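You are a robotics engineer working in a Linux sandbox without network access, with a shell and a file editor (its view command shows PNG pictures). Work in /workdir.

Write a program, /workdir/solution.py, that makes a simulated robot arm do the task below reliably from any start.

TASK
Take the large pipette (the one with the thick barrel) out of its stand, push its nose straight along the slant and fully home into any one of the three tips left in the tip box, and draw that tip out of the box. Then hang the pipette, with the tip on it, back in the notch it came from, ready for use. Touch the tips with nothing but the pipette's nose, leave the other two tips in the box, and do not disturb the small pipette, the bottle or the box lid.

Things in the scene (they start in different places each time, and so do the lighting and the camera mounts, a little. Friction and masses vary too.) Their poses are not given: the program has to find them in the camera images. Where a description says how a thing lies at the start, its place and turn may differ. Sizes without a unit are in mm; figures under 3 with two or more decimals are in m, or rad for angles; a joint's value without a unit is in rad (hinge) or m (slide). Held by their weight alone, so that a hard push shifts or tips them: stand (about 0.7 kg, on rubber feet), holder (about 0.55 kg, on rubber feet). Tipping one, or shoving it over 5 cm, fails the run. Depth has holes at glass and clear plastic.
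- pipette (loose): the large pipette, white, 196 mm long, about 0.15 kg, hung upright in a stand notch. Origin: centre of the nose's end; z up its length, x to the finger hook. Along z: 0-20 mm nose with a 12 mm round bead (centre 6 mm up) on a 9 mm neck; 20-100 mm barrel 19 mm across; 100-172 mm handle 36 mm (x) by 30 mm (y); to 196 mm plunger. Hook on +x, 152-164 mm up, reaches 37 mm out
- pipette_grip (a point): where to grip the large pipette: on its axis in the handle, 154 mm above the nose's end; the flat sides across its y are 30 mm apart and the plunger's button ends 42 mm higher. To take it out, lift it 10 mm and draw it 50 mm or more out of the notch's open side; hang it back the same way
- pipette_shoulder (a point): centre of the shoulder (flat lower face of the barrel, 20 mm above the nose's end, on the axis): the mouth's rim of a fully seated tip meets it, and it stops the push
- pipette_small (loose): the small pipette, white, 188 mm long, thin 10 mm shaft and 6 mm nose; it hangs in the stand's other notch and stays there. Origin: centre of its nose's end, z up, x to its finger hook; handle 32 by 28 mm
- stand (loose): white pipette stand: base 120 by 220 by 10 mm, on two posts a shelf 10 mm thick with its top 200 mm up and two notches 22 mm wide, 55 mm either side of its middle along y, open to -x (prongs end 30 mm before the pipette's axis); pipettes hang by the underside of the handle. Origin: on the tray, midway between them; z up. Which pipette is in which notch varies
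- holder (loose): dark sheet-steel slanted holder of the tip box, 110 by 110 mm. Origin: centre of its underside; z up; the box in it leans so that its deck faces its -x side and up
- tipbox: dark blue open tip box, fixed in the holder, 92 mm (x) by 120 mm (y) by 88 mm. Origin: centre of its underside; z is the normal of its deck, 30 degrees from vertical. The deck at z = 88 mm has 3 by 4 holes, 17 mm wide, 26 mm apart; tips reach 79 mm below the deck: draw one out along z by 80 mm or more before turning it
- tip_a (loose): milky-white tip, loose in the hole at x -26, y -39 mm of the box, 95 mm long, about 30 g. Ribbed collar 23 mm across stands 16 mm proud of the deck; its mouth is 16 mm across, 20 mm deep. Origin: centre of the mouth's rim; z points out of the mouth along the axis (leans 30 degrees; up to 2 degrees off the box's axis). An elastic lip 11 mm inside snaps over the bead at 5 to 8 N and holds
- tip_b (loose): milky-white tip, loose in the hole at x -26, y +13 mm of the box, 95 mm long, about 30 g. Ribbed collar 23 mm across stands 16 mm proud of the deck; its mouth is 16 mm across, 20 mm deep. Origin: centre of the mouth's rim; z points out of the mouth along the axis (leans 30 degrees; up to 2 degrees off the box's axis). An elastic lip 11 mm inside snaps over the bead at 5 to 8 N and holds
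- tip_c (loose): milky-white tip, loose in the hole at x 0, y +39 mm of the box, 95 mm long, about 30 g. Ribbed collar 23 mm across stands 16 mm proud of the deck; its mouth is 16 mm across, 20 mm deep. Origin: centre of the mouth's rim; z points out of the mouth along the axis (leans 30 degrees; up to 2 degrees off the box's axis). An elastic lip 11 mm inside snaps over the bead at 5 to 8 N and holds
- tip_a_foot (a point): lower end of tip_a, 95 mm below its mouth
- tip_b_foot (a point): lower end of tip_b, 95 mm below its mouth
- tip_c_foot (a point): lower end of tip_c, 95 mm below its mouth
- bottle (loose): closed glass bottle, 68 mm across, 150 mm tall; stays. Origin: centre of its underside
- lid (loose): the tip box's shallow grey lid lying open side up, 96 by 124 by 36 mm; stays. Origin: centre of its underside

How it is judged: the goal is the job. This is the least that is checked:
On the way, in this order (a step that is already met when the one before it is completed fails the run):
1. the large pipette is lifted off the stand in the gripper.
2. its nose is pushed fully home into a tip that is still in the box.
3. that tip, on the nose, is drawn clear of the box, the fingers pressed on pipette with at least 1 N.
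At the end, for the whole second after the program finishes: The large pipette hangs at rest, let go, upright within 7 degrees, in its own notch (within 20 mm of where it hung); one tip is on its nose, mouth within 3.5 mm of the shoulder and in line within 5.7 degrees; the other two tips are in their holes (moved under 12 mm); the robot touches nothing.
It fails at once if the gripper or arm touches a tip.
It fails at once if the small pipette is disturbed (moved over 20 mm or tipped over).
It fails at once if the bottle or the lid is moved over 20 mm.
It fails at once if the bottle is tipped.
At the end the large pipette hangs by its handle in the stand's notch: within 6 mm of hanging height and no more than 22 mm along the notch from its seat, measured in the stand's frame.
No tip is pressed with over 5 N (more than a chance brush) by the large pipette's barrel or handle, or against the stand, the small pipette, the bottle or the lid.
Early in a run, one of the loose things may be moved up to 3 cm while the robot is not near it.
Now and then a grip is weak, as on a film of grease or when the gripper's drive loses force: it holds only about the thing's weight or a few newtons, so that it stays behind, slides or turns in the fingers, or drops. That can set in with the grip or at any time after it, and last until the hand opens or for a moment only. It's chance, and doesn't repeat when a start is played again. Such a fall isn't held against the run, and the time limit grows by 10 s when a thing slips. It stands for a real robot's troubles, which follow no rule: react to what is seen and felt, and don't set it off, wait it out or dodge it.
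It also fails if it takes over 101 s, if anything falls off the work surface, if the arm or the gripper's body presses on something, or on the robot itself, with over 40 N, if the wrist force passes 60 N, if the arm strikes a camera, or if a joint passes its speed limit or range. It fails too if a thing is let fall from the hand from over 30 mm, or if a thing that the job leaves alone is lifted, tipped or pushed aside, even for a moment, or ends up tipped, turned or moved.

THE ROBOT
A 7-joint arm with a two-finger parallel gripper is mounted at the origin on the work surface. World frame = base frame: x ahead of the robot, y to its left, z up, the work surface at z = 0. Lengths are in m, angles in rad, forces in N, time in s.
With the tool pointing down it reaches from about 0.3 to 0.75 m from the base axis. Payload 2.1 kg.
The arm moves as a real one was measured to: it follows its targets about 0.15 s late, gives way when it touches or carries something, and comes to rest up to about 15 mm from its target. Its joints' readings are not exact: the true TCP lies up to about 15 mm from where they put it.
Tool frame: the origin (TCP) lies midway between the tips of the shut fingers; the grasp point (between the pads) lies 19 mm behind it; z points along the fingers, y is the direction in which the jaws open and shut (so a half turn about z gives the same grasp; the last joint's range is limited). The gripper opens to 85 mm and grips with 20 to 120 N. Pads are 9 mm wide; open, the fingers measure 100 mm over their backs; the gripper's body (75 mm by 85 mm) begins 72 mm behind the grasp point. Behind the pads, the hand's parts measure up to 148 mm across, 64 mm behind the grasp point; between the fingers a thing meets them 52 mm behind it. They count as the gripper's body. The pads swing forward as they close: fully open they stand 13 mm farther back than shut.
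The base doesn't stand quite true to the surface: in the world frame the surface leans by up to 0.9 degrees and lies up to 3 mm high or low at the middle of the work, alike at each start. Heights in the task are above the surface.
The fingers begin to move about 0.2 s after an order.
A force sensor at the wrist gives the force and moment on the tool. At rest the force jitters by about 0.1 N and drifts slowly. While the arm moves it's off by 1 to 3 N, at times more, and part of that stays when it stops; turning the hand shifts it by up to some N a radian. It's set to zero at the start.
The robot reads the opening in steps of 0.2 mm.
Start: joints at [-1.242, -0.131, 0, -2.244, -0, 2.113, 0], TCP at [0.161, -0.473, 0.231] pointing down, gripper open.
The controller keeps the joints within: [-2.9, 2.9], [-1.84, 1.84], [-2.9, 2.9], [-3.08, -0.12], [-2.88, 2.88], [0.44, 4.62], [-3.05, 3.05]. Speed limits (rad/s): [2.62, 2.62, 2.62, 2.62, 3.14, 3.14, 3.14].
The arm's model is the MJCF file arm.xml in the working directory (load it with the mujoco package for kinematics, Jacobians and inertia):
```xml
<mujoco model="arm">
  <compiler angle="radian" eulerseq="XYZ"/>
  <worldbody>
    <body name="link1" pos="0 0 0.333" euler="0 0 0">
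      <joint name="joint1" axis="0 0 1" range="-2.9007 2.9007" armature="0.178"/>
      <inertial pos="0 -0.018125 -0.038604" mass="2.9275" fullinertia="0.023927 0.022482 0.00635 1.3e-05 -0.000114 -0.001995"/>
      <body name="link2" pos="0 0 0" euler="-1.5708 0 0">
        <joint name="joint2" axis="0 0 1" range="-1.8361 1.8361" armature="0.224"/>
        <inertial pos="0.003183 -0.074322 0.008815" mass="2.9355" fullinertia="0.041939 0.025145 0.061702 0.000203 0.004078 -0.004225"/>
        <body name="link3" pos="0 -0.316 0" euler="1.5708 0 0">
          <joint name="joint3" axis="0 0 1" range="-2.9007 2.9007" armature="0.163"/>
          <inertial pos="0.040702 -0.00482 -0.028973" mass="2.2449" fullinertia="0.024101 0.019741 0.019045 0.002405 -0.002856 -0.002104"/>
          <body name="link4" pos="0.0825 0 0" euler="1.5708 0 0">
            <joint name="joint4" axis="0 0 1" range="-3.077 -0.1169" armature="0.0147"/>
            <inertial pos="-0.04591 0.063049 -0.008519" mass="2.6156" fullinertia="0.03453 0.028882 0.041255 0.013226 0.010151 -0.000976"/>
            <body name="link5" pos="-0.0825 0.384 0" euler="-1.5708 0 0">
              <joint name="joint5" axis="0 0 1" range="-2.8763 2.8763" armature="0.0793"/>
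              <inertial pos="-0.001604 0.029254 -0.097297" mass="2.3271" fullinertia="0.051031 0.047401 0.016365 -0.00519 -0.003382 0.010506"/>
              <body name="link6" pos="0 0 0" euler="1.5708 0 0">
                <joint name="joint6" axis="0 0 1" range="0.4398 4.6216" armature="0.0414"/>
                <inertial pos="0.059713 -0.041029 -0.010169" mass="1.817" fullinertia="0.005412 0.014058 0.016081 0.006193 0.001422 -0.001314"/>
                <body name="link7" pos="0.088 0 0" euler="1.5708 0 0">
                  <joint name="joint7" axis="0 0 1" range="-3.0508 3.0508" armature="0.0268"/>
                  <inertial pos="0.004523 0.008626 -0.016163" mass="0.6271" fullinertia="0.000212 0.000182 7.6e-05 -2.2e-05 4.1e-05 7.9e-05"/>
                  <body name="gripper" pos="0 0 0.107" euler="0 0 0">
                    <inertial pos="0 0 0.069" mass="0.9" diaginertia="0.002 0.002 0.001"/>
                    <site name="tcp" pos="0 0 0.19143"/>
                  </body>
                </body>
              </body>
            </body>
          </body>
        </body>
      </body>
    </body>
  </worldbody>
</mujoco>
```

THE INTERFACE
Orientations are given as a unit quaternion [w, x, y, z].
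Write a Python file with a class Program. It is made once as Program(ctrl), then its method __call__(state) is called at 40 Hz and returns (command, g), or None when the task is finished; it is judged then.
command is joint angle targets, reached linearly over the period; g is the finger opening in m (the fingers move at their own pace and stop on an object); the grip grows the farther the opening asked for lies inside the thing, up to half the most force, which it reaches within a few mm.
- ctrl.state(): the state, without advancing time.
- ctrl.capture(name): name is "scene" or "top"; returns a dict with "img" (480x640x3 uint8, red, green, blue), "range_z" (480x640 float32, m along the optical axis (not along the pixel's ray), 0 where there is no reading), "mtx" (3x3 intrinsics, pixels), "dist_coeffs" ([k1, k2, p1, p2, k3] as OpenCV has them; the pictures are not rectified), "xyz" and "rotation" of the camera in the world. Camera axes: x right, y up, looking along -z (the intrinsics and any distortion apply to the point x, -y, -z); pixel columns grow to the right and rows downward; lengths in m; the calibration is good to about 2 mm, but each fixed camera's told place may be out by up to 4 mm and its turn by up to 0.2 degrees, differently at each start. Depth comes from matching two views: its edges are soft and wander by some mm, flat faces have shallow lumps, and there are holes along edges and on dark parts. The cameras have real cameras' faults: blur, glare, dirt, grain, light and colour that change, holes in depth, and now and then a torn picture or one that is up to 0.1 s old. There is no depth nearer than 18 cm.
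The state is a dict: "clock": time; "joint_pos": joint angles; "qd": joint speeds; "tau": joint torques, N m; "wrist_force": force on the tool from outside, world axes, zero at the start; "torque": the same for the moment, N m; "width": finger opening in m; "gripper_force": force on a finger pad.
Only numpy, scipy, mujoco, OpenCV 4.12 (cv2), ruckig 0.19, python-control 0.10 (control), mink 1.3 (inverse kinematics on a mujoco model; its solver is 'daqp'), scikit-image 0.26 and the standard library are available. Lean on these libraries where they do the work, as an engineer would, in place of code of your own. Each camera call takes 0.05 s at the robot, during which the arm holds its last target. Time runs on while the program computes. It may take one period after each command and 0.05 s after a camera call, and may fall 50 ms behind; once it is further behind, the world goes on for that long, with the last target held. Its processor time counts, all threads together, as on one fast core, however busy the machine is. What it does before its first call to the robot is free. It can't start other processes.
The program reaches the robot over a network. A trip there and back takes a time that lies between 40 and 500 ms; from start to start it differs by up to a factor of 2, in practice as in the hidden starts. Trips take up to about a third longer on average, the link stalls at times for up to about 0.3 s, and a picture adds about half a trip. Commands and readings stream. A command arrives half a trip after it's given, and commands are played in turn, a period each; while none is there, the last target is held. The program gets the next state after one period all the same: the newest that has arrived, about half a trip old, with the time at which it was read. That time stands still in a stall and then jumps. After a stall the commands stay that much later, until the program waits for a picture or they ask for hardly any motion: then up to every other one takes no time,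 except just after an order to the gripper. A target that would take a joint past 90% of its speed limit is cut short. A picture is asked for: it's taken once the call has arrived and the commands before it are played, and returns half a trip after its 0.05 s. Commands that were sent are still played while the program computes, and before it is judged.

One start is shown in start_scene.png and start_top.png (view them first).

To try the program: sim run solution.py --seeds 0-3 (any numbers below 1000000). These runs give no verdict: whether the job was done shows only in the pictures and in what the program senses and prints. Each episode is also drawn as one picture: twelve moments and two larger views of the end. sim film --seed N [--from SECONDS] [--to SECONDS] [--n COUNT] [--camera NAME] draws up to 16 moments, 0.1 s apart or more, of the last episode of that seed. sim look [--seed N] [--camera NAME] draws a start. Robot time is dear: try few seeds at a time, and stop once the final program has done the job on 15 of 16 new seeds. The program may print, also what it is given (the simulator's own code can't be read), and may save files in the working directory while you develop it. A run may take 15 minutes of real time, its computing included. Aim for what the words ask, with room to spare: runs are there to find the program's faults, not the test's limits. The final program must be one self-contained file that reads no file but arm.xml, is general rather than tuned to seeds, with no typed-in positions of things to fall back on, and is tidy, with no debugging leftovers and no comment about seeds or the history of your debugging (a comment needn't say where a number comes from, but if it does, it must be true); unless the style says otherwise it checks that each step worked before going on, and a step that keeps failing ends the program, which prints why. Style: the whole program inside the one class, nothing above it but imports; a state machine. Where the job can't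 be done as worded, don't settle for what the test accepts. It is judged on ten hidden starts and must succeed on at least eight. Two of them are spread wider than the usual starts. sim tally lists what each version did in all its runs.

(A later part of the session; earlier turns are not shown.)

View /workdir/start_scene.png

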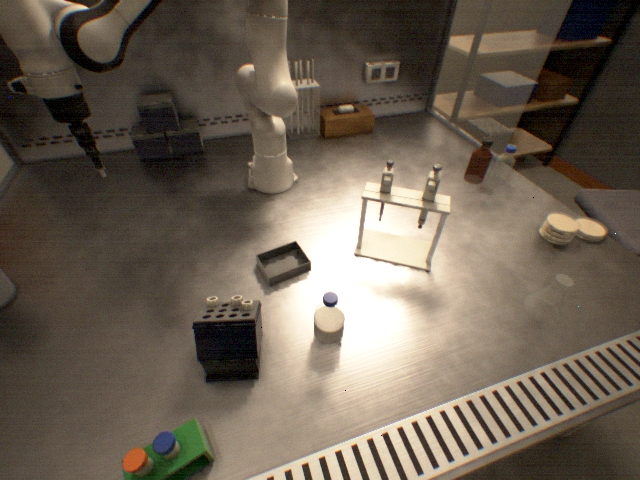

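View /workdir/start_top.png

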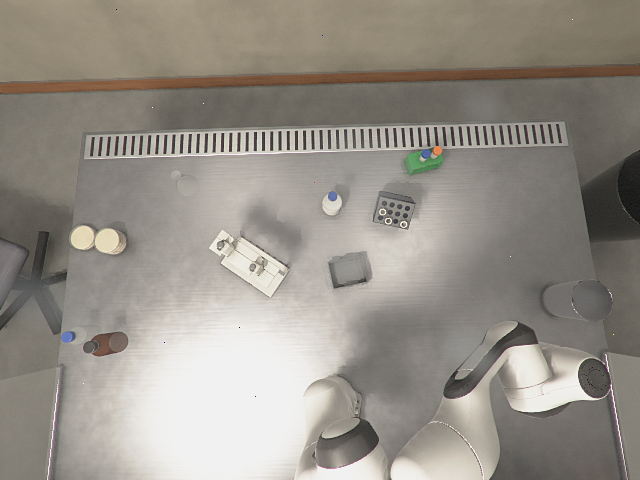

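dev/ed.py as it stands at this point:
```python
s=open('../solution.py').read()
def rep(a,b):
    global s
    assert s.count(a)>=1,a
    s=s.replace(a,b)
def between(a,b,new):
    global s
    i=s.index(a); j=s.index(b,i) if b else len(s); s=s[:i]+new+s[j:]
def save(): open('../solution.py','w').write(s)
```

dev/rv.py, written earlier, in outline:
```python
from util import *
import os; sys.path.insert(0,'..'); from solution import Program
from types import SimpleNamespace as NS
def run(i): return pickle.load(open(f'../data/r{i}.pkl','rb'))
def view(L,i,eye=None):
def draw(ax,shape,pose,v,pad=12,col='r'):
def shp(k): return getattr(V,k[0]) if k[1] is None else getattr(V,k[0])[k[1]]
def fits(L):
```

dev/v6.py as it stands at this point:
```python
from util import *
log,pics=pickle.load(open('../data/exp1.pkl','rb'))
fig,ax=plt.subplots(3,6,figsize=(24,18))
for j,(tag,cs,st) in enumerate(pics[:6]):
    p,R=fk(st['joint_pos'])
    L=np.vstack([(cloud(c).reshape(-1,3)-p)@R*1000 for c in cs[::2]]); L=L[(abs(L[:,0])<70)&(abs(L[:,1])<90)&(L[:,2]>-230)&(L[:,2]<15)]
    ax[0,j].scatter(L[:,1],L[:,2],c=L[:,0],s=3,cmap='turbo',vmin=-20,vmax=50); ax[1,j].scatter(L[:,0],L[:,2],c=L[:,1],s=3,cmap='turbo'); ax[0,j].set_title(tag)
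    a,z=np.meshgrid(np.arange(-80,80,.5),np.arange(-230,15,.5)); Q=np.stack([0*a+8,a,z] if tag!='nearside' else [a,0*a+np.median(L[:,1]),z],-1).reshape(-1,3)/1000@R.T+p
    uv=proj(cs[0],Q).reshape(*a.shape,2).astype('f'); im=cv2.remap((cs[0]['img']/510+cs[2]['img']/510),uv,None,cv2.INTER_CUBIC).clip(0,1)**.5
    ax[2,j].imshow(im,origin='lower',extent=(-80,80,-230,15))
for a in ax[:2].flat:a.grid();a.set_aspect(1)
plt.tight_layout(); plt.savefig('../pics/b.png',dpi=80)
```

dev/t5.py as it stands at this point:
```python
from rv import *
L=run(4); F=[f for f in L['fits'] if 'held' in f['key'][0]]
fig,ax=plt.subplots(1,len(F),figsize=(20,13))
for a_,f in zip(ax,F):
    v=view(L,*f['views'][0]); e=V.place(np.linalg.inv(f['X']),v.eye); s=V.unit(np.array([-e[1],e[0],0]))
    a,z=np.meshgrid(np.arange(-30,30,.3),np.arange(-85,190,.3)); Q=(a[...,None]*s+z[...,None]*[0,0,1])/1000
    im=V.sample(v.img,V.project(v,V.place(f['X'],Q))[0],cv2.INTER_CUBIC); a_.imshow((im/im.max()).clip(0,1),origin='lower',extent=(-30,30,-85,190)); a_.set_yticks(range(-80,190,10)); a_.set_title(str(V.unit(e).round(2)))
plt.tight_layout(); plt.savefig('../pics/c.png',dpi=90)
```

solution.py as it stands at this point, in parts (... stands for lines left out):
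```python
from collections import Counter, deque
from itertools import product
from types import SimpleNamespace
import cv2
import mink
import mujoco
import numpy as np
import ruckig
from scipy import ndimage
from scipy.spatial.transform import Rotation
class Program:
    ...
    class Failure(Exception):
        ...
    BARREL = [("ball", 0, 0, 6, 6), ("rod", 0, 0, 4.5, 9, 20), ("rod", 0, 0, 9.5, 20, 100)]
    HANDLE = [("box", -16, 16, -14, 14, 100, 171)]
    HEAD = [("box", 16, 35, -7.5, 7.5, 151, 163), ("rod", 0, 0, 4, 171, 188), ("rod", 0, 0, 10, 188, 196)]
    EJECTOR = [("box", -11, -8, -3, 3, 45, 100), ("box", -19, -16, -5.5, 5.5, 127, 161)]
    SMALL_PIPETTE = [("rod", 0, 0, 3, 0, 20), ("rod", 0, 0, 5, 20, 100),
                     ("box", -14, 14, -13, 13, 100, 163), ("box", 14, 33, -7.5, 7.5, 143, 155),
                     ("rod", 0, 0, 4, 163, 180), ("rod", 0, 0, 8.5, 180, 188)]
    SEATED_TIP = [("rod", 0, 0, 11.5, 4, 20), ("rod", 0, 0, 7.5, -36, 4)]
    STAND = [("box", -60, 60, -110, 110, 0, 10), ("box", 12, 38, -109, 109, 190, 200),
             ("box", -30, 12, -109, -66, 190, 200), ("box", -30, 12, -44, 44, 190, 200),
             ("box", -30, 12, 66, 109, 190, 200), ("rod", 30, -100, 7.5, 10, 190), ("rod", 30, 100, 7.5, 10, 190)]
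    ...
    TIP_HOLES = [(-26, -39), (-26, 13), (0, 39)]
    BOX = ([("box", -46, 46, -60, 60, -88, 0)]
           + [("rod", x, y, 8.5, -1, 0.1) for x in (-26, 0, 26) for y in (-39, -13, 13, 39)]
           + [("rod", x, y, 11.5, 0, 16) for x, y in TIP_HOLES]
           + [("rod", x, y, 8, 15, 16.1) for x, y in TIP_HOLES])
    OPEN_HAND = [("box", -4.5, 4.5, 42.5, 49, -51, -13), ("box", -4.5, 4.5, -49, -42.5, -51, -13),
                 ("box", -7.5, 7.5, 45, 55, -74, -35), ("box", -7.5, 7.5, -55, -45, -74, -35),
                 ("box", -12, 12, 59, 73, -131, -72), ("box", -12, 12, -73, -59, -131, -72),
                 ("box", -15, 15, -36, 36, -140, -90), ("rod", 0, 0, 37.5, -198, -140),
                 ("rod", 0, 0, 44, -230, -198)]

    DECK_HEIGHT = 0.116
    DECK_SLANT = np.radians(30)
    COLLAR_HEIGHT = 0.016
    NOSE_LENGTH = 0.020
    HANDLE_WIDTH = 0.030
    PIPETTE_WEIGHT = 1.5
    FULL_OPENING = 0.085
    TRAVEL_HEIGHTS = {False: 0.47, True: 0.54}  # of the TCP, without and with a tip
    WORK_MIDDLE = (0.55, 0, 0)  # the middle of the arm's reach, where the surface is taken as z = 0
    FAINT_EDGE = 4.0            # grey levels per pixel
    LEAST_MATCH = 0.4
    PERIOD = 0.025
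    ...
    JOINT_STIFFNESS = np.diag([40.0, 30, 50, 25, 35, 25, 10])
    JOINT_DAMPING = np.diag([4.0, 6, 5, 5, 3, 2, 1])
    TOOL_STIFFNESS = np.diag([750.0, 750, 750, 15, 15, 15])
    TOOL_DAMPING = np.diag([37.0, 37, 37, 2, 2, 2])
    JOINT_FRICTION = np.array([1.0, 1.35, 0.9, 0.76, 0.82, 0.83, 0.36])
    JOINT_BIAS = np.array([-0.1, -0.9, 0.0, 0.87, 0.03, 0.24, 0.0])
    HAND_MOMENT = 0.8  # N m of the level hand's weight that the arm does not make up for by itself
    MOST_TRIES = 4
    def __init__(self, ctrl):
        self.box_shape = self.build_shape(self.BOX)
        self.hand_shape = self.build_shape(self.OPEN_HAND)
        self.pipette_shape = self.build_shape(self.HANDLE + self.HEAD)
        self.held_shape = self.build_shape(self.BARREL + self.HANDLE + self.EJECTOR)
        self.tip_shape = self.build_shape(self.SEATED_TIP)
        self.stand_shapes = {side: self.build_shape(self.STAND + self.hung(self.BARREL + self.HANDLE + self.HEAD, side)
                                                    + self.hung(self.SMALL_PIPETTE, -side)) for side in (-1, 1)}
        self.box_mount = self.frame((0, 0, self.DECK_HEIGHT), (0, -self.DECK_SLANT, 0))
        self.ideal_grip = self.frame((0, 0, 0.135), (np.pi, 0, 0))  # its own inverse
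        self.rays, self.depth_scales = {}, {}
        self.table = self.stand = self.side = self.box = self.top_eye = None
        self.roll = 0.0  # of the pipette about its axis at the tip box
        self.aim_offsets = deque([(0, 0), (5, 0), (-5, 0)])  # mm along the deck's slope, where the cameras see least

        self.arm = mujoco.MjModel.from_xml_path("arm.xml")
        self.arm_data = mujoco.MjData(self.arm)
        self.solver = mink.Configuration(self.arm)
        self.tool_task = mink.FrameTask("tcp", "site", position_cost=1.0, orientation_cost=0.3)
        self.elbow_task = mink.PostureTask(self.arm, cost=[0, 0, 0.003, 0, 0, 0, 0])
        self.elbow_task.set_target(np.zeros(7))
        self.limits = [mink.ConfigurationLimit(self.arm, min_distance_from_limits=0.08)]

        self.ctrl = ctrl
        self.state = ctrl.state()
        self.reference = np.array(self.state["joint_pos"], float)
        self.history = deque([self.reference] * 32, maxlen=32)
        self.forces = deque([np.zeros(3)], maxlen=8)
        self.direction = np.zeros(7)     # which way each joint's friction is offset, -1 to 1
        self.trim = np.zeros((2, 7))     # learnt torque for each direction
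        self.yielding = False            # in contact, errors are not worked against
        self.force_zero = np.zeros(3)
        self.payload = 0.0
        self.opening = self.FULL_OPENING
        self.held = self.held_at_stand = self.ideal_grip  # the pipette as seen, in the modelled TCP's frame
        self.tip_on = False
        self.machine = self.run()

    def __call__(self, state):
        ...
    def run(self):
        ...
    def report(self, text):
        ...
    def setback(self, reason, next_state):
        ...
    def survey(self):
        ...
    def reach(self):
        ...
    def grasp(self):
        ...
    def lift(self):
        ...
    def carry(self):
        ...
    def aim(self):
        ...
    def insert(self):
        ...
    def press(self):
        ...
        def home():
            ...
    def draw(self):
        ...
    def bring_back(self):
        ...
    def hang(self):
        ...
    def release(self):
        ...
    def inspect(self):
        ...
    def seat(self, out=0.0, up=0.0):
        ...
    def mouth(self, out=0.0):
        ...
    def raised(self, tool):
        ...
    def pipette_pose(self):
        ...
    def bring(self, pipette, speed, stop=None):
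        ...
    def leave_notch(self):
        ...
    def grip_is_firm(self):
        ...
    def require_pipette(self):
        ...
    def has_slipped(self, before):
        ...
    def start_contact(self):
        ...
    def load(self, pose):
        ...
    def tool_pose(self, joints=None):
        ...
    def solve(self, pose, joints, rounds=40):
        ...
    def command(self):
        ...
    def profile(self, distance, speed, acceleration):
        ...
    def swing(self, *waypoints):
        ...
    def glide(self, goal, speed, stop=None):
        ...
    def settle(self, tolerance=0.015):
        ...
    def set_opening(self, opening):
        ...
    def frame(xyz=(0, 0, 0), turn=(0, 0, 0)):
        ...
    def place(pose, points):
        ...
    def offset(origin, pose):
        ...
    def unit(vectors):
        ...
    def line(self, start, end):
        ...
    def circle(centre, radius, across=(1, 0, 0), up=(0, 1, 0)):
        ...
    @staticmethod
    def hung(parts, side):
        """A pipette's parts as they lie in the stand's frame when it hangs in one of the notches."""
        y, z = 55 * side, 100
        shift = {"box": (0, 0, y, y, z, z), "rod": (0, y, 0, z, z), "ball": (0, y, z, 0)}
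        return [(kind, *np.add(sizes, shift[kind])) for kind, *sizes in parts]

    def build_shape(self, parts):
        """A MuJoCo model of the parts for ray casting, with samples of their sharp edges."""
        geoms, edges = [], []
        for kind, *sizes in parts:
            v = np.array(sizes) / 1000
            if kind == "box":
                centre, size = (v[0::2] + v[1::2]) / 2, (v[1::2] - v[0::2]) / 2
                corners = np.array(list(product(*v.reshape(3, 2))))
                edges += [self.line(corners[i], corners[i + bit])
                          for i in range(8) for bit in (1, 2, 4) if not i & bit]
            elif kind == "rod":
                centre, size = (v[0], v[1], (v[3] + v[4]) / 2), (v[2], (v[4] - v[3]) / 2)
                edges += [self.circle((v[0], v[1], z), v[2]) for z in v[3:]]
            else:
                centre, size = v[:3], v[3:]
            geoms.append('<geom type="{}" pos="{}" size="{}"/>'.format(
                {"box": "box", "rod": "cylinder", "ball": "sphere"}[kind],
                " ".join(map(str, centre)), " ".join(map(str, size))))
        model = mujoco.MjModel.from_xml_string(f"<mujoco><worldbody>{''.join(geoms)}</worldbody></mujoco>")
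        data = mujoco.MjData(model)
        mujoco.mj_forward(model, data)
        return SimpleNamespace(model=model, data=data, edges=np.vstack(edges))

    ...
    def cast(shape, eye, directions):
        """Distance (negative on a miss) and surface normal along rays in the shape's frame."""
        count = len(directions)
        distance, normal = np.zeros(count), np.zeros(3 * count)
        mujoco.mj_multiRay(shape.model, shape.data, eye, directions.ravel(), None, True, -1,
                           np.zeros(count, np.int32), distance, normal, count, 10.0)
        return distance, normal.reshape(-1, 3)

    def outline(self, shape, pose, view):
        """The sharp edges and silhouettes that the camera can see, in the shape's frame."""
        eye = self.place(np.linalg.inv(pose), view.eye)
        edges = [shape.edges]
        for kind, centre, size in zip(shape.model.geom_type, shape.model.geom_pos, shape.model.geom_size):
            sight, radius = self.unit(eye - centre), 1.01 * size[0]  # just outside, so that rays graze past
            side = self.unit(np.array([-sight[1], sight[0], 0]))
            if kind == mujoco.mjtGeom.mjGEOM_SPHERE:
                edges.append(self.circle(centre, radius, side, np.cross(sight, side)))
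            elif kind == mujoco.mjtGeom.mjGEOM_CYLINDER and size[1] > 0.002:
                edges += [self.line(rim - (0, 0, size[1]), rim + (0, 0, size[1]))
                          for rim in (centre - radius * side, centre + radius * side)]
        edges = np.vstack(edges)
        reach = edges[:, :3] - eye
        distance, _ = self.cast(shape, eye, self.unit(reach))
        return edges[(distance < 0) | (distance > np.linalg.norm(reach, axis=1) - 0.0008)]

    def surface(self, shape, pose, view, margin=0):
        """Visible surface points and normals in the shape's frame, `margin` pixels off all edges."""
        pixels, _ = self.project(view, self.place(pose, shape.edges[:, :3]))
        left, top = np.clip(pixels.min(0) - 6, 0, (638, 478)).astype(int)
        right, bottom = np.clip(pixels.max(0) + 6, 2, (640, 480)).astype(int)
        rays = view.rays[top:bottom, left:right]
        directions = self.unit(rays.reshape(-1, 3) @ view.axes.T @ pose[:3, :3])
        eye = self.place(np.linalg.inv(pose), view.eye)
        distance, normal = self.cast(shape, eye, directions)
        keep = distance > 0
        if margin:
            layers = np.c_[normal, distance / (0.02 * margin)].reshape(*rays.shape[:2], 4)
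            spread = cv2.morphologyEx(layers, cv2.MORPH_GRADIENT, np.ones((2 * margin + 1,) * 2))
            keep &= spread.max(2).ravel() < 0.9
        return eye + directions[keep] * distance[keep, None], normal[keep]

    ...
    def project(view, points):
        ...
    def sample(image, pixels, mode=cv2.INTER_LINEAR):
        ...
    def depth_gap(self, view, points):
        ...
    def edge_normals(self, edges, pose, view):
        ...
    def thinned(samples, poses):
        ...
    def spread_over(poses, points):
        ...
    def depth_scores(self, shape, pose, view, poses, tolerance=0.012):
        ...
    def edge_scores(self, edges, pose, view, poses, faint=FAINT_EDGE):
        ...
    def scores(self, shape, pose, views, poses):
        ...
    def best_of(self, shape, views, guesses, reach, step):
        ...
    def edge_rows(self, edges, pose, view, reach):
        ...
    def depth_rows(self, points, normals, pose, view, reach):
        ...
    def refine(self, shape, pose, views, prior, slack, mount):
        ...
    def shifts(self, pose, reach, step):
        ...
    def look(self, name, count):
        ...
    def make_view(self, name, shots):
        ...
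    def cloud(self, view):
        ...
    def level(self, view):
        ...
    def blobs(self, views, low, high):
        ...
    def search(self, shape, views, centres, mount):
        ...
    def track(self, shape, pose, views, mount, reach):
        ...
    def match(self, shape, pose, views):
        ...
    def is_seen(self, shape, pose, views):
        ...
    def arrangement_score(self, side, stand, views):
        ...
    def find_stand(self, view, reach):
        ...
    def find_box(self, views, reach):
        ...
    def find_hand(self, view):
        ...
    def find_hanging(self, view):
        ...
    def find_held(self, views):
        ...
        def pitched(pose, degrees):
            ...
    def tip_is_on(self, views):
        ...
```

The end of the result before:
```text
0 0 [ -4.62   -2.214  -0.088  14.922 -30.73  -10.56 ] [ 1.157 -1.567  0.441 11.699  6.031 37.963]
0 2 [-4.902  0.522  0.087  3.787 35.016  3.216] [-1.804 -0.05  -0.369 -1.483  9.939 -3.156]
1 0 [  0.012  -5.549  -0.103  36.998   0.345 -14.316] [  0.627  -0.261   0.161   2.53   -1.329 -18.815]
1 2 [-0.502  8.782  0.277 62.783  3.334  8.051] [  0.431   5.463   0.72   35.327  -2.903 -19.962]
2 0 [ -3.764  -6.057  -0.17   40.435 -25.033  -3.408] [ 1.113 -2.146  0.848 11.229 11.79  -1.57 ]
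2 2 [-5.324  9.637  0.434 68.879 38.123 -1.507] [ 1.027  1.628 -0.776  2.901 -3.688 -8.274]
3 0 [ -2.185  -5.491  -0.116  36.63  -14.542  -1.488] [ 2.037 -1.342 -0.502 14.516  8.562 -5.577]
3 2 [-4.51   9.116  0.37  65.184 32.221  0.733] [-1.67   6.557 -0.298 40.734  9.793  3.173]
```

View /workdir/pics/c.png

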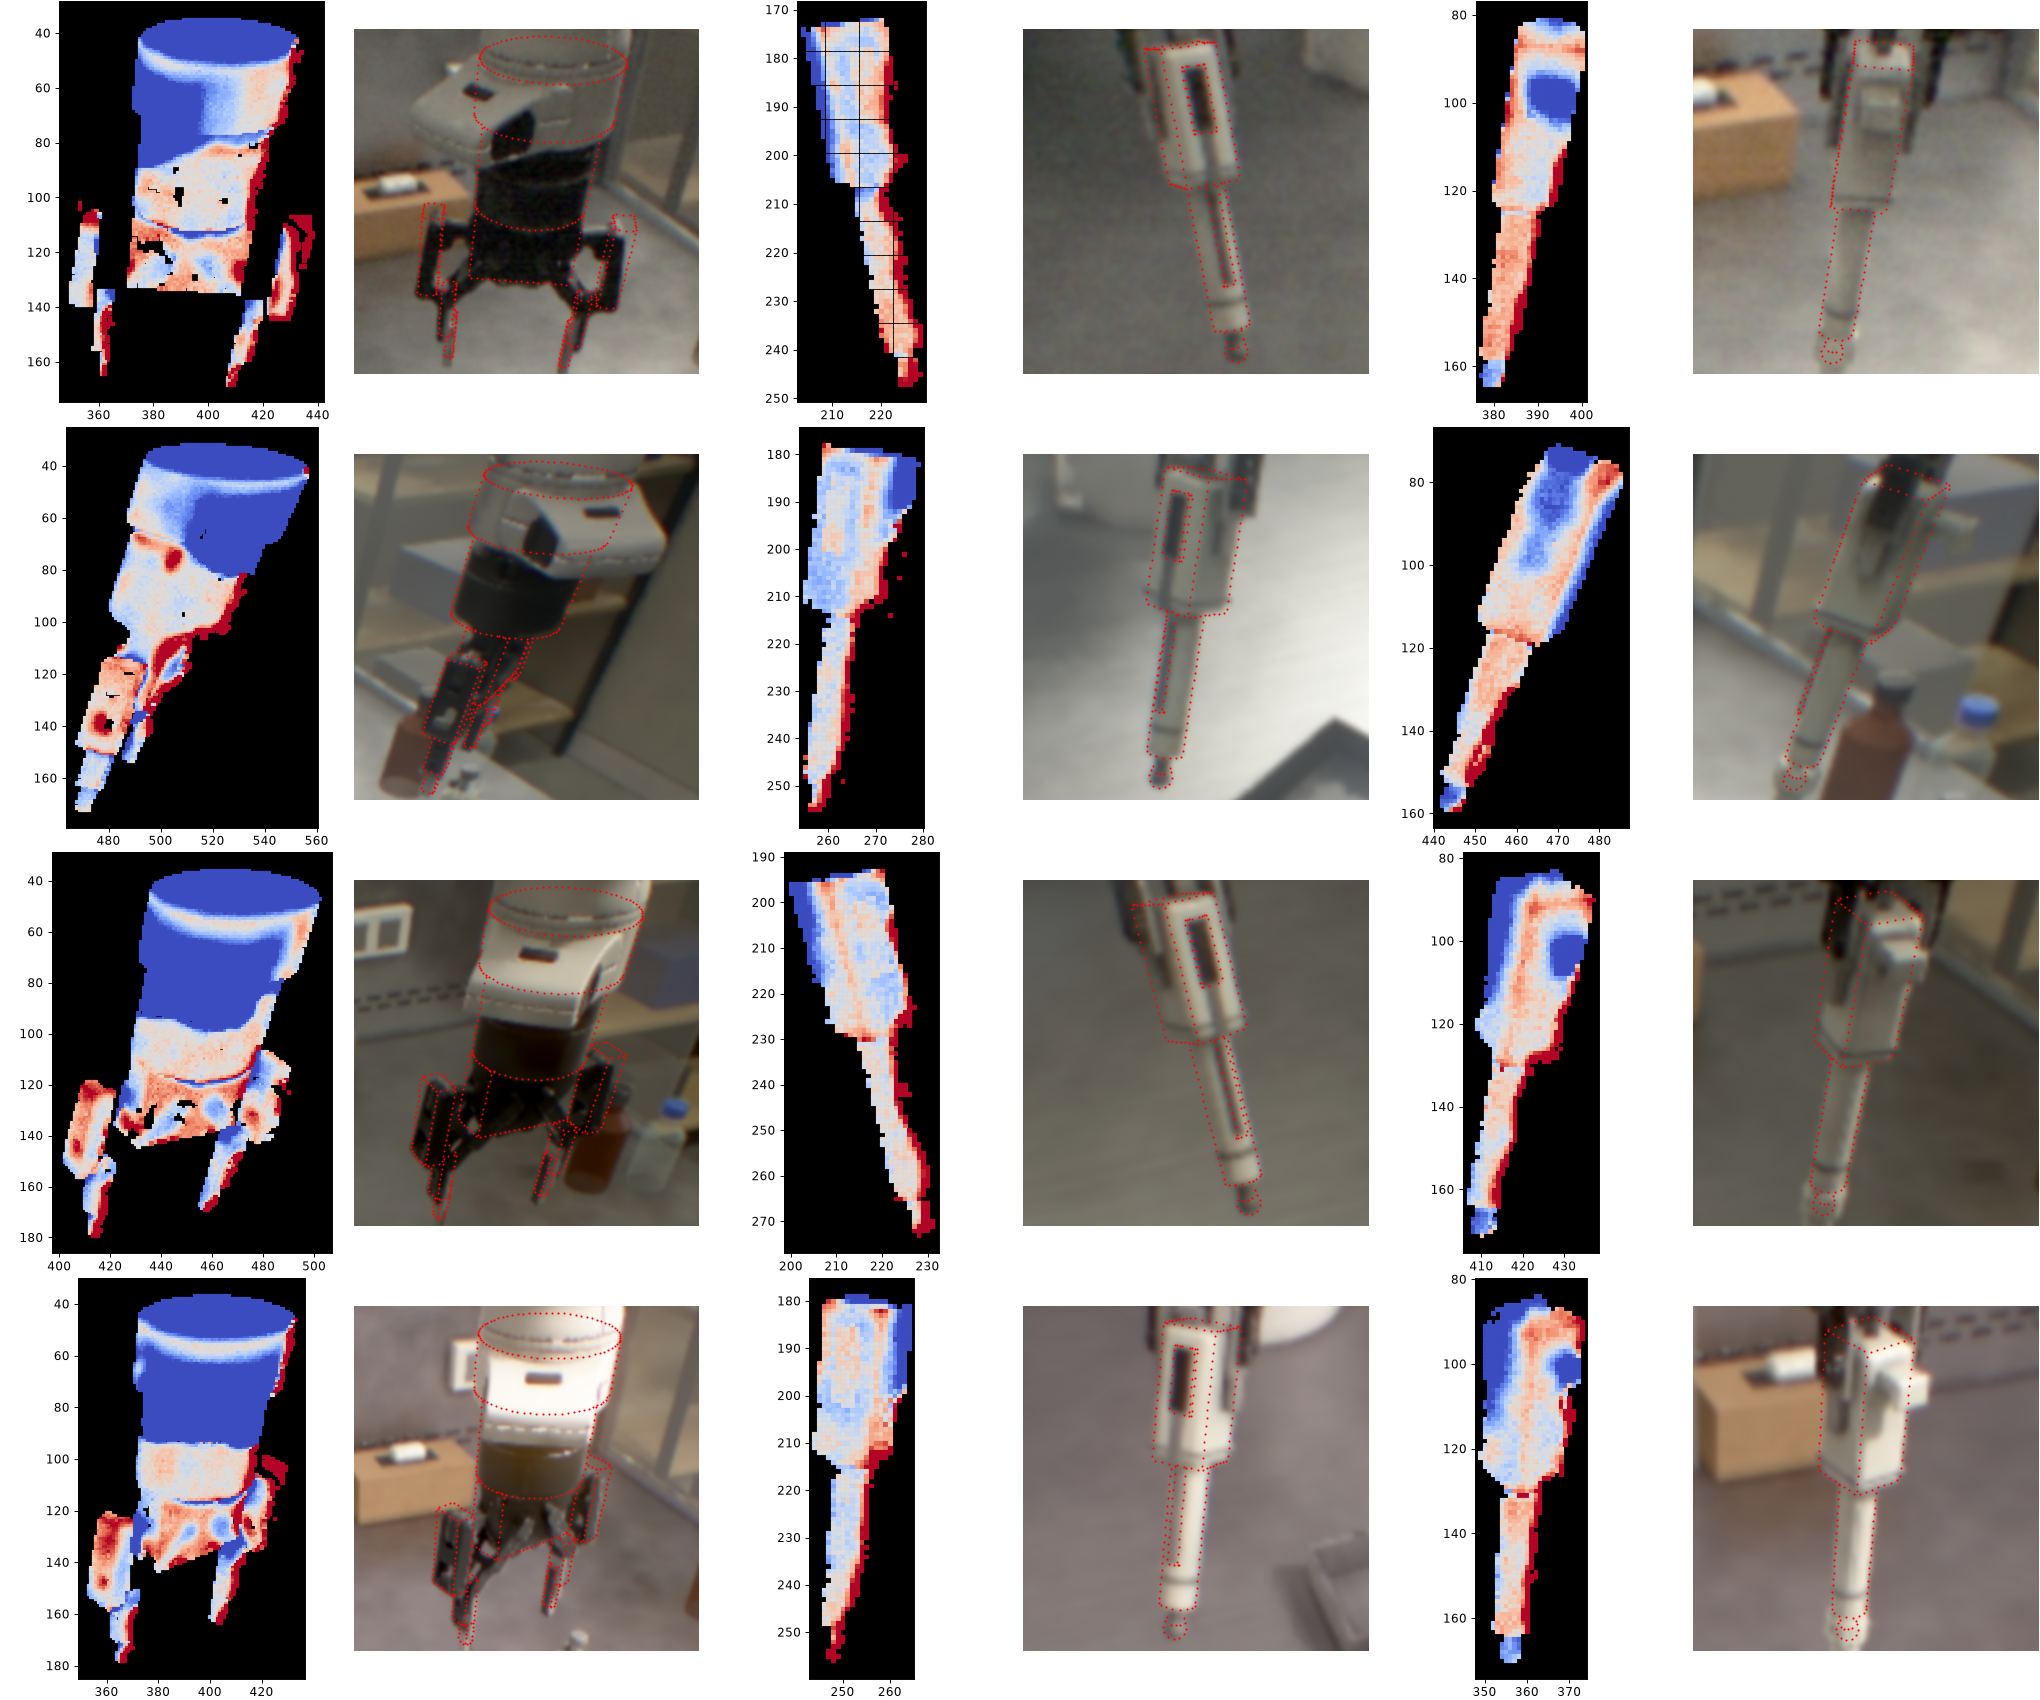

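```bash
cd /workdir/dev; python - <<'E'
from ed import *
rep('''    def build_shape(self, parts):
        """A MuJoCo model of the parts for ray casting, with samples of their sharp edges."""
        geoms, edges = [], []
        for kind, *sizes in parts:''','''    def build_shape(self, parts, masks=()):
        """A MuJoCo model for ray casting, with samples of the parts' sharp edges; masks only hide things."""
        geoms, edges = [], []
        for kind, *sizes in (*parts, *masks):''')
rep('''edges += [self.line(corners[i], corners[i + bit])
                          for i in range(8) for bit in (1, 2, 4) if not i & bit]''','''edges.append(np.vstack([self.line(corners[i], corners[i + bit])
                                        for i in range(8) for bit in (1, 2, 4) if not i & bit]))''')
rep("edges += [self.circle((v[0], v[1], z), v[2]) for z in v[3:]]","edges.append(np.vstack([self.circle((v[0], v[1], z), v[2]) for z in v[3:]]))")
rep("v[:3], v[3:]\n","v[:3], v[3:]\n                edges.append(np.empty((0, 6)))\n")
rep("edges=np.vstack(edges))","count=len(parts), edges=np.vstack(edges[:len(parts)]))")
rep("for kind, centre, size in zip(shape.model.geom_type, shape.model.geom_pos, shape.model.geom_size)","for kind, centre, size in zip(model.geom_type[:shape.count], model.geom_pos, model.geom_size)")
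rep("        edges = [shape.edges]\n","        edges, model = [shape.edges], shape.model\n")
between('        """Distance (negative on','    def outline','''        """Distance (negative on a miss), surface normal and part number along rays in the shape's frame."""
        count = len(directions)
        distance, normal, part = np.zeros(count), np.zeros(3 * count), np.zeros(count, np.int32)
        mujoco.mj_multiRay(shape.model, shape.data, eye, directions.ravel(), None, True, -1,
                           part, distance, normal, count, 10.0)
        return distance, normal.reshape(-1, 3), part

''')
rep("distance, _ = self.cast(shape, eye, self.unit(reach))","distance = self.cast(shape, eye, self.unit(reach))[0]")
rep("distance, normal = self.cast(shape, eye, directions)\n        keep = distance > 0","distance, normal, part = self.cast(shape, eye, directions)\n        keep = (distance > 0) & (part < shape.count)")
rep(''',
                 ("rod", 0, 0, 44, -230, -198)]''',''']
    WRIST_MASKS = [("rod", 0, 0, 46, -300, -194), ("rod", 42, 42, 42, -230, -192)]
    GRIP_MASKS = [("box", -10, 10, -27, 27, 128, 230), ("box", 16, 40, -11, 11, 143, 167)]''')
rep("self.build_shape(self.OPEN_HAND)","self.build_shape(self.OPEN_HAND, self.WRIST_MASKS)")
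rep("self.HANDLE + self.EJECTOR)","self.HANDLE + self.EJECTOR, self.GRIP_MASKS)")
save()
E
cat > t8.py <<'E'
from rv import *
data=[]
for s in sys.argv[1:]:
    L=run(s); f=[f for f in L['fits'] if 'hand' in f['key'][0]][0]; data.append([view(L,*f['views'][0]),f['tool'],f['X']])
_,pics=pickle.load(open('../data/exp1.pkl','rb')); view(run(4),3)
for tag,cs,st in pics:
    if 'open' in tag: V.state=st; v=V.make_view('scene',cs[::2]); v.img=cs[0]['img']/255; data.append([v,V.tool_pose(),V.find_hand(v)])
P=dict(py=49,fx=7.5,fy0=45,fy1=55,fz=-35,cx=12,cy0=59,cy1=73,cz0=-131,cz1=-72,mx=13,my=36,mz=-90,bz=-140,lx=19,ly0=10,ly1=28,lz0=-122,lz1=-100)
def shape(p):
    globals().update(p)
    h=[("box",-4.5,4.5,42.5,py,-51,-13),("box",-fx,fx,fy0,fy1,-74,fz),("box",-cx,cx,cy0,cy1,cz0,cz1),("box",-lx,lx,ly0,ly1,lz0,lz1)]
    return V.build_shape(h+[(k,a,b,-d,-c,e,f) for k,a,b,c,d,e,f in h]+[("box",-mx,mx,-my,my,bz,mz),("rod",0,0,37.5,-198,bz)],V.WRIST_MASKS)
def refit(sh,rs,pr=False):
    for d in data:
        v,T,X=d; m=V.frame((0,0,.1)); p=T.copy(); p[:3,3]+=V.place(X,(0,0,-.1))-V.place(T,(0,0,-.1)); d[2]=V.refine(sh,p,[v],p,(.01,)*3+(rs,)*3,m)
        if pr: print(rs,(V.offset(T,d[2])*1000).round(1),V.match(sh,d[2],[v]).round(2))
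def score(p):
    sh=shape(p); return np.mean([V.edge_scores(V.outline(sh,X,v),X,v,[X],10)[0]+V.depth_scores(sh,X,v,[X],.006)[0] for v,T,X in data])
for it in range(3):
    refit(shape(P),.002)
    for k in P:
        ds=np.arange(-2,2.1,1); P[k]+=float(ds[np.argmax([score({**P,k:P[k]+d})-.0005*abs(d) for d in ds])])
    print(P,score(P))
for rs in(.002,.005,.01): refit(shape(P),rs,1)
fig,ax=plt.subplots(2,4,figsize=(20,10))
for a,(v,T,X) in zip(ax.flat,data): draw(a,shape(P),X,v,4)
plt.tight_layout(pad=.1); plt.savefig('../pics/c.png',dpi=95)
E
OMP_NUM_THREADS=1 python t8.py 0 1 2 3 4
```

View /workdir/pics/c.png

```text
{'py': 49.0, 'fx': 6.5, 'fy0': 45.0, 'fy1': 55.0, 'fz': -35.0, 'cx': 10.0, 'cy0': 59.0, 'cy1': 71.0, 'cz0': -129.0, 'cz1': -71.0, 'mx': 12.0, 'my': 36.0, 'mz': -90.0, 'bz': -140.0, 'lx': 17.0, 'ly0': 10.0, 'ly1': 26.0, 'lz0': -120.0, 'lz1': -100.0} 1.0433924478457615
{'py': 48.0, 'fx': 4.5, 'fy0': 46.0, 'fy1': 54.0, 'fz': -33.0, 'cx': 10.0, 'cy0': 59.0, 'cy1': 70.0, 'cz0': -127.0, 'cz1': -71.0, 'mx': 11.0, 'my': 36.0, 'mz': -91.0, 'bz': -140.0, 'lx': 16.0, 'ly0': 11.0, 'ly1': 26.0, 'lz0': -119.0, 'lz1': -100.0} 1.0785037439028853
{'py': 47.0, 'fx': 4.5, 'fy0': 48.0, 'fy1': 54.0, 'fz': -33.0, 'cx': 10.0, 'cy0': 59.0, 'cy1': 70.0, 'cz0': -127.0, 'cz1': -71.0, 'mx': 11.0, 'my': 36.0, 'mz': -91.0, 'bz': -140.0, 'lx': 16.0, 'ly0': 11.0, 'ly1': 26.0, 'lz0': -119.0, 'lz1': -100.0} 1.0894261651213921
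0.002 [-8.8 -5.8 -4.4 -0.1  0.2 -0.3] 0.67
0.002 [ 0.2 -6.2 -1.3  0.3  0.2 -0.1] 0.64
0.002 [-1.7 -9.4 -0.   0.8  0.8 -0.3] 0.65
0.002 [  2.1 -10.7   0.3   0.7   0.6   0. ] 0.67
0.002 [ -5.9 -10.3  -2.7   0.4   0.2   0.1] 0.66
0.002 [-2.1 -6.1 -2.2  0.1  2.3  0. ] 0.64
0.002 [ -6.  -10.3  -2.8   0.5   0.2  -0.1] 0.67
0.005 [-8.8 -5.5 -4.4 -1.4  0.8 -1.3] 0.66
0.005 [ 0.2 -6.3 -1.3  1.6  0.9 -0.8] 0.64
0.005 [-1.2 -9.9 -0.   4.9  5.1 -1.8] 0.65
0.005 [  2.2 -10.9   0.3   3.2   2.3  -0.8] 0.67
0.005 [ -5.7 -10.5  -2.7   1.9   1.1   1. ] 0.66
0.005 [-1.1 -6.1 -2.   0.9  8.9  0.7] 0.64
0.005 [ -5.8 -10.5  -2.6   3.2   1.7  -0.1] 0.67
0.01 [-8.7 -5.3 -4.4 -2.1  1.3 -4.3] 0.66
0.01 [ 0.1 -6.8 -1.4  5.2  1.4 -2.9] 0.64
0.01 [ -0.5 -10.1  -0.1   8.5  10.9  -5.6] 0.65
0.01 [  2.6 -11.5   0.3   7.5   6.2  -6.8] 0.67
0.01 [ -5.6 -10.8  -2.7   4.9   2.7   2.9] 0.66
0.01 [-0.3 -6.1 -1.8  1.6 14.9  2.7] 0.65
0.01 [ -5.5 -11.   -2.5   8.9   5.5   1.4] 0.66
```

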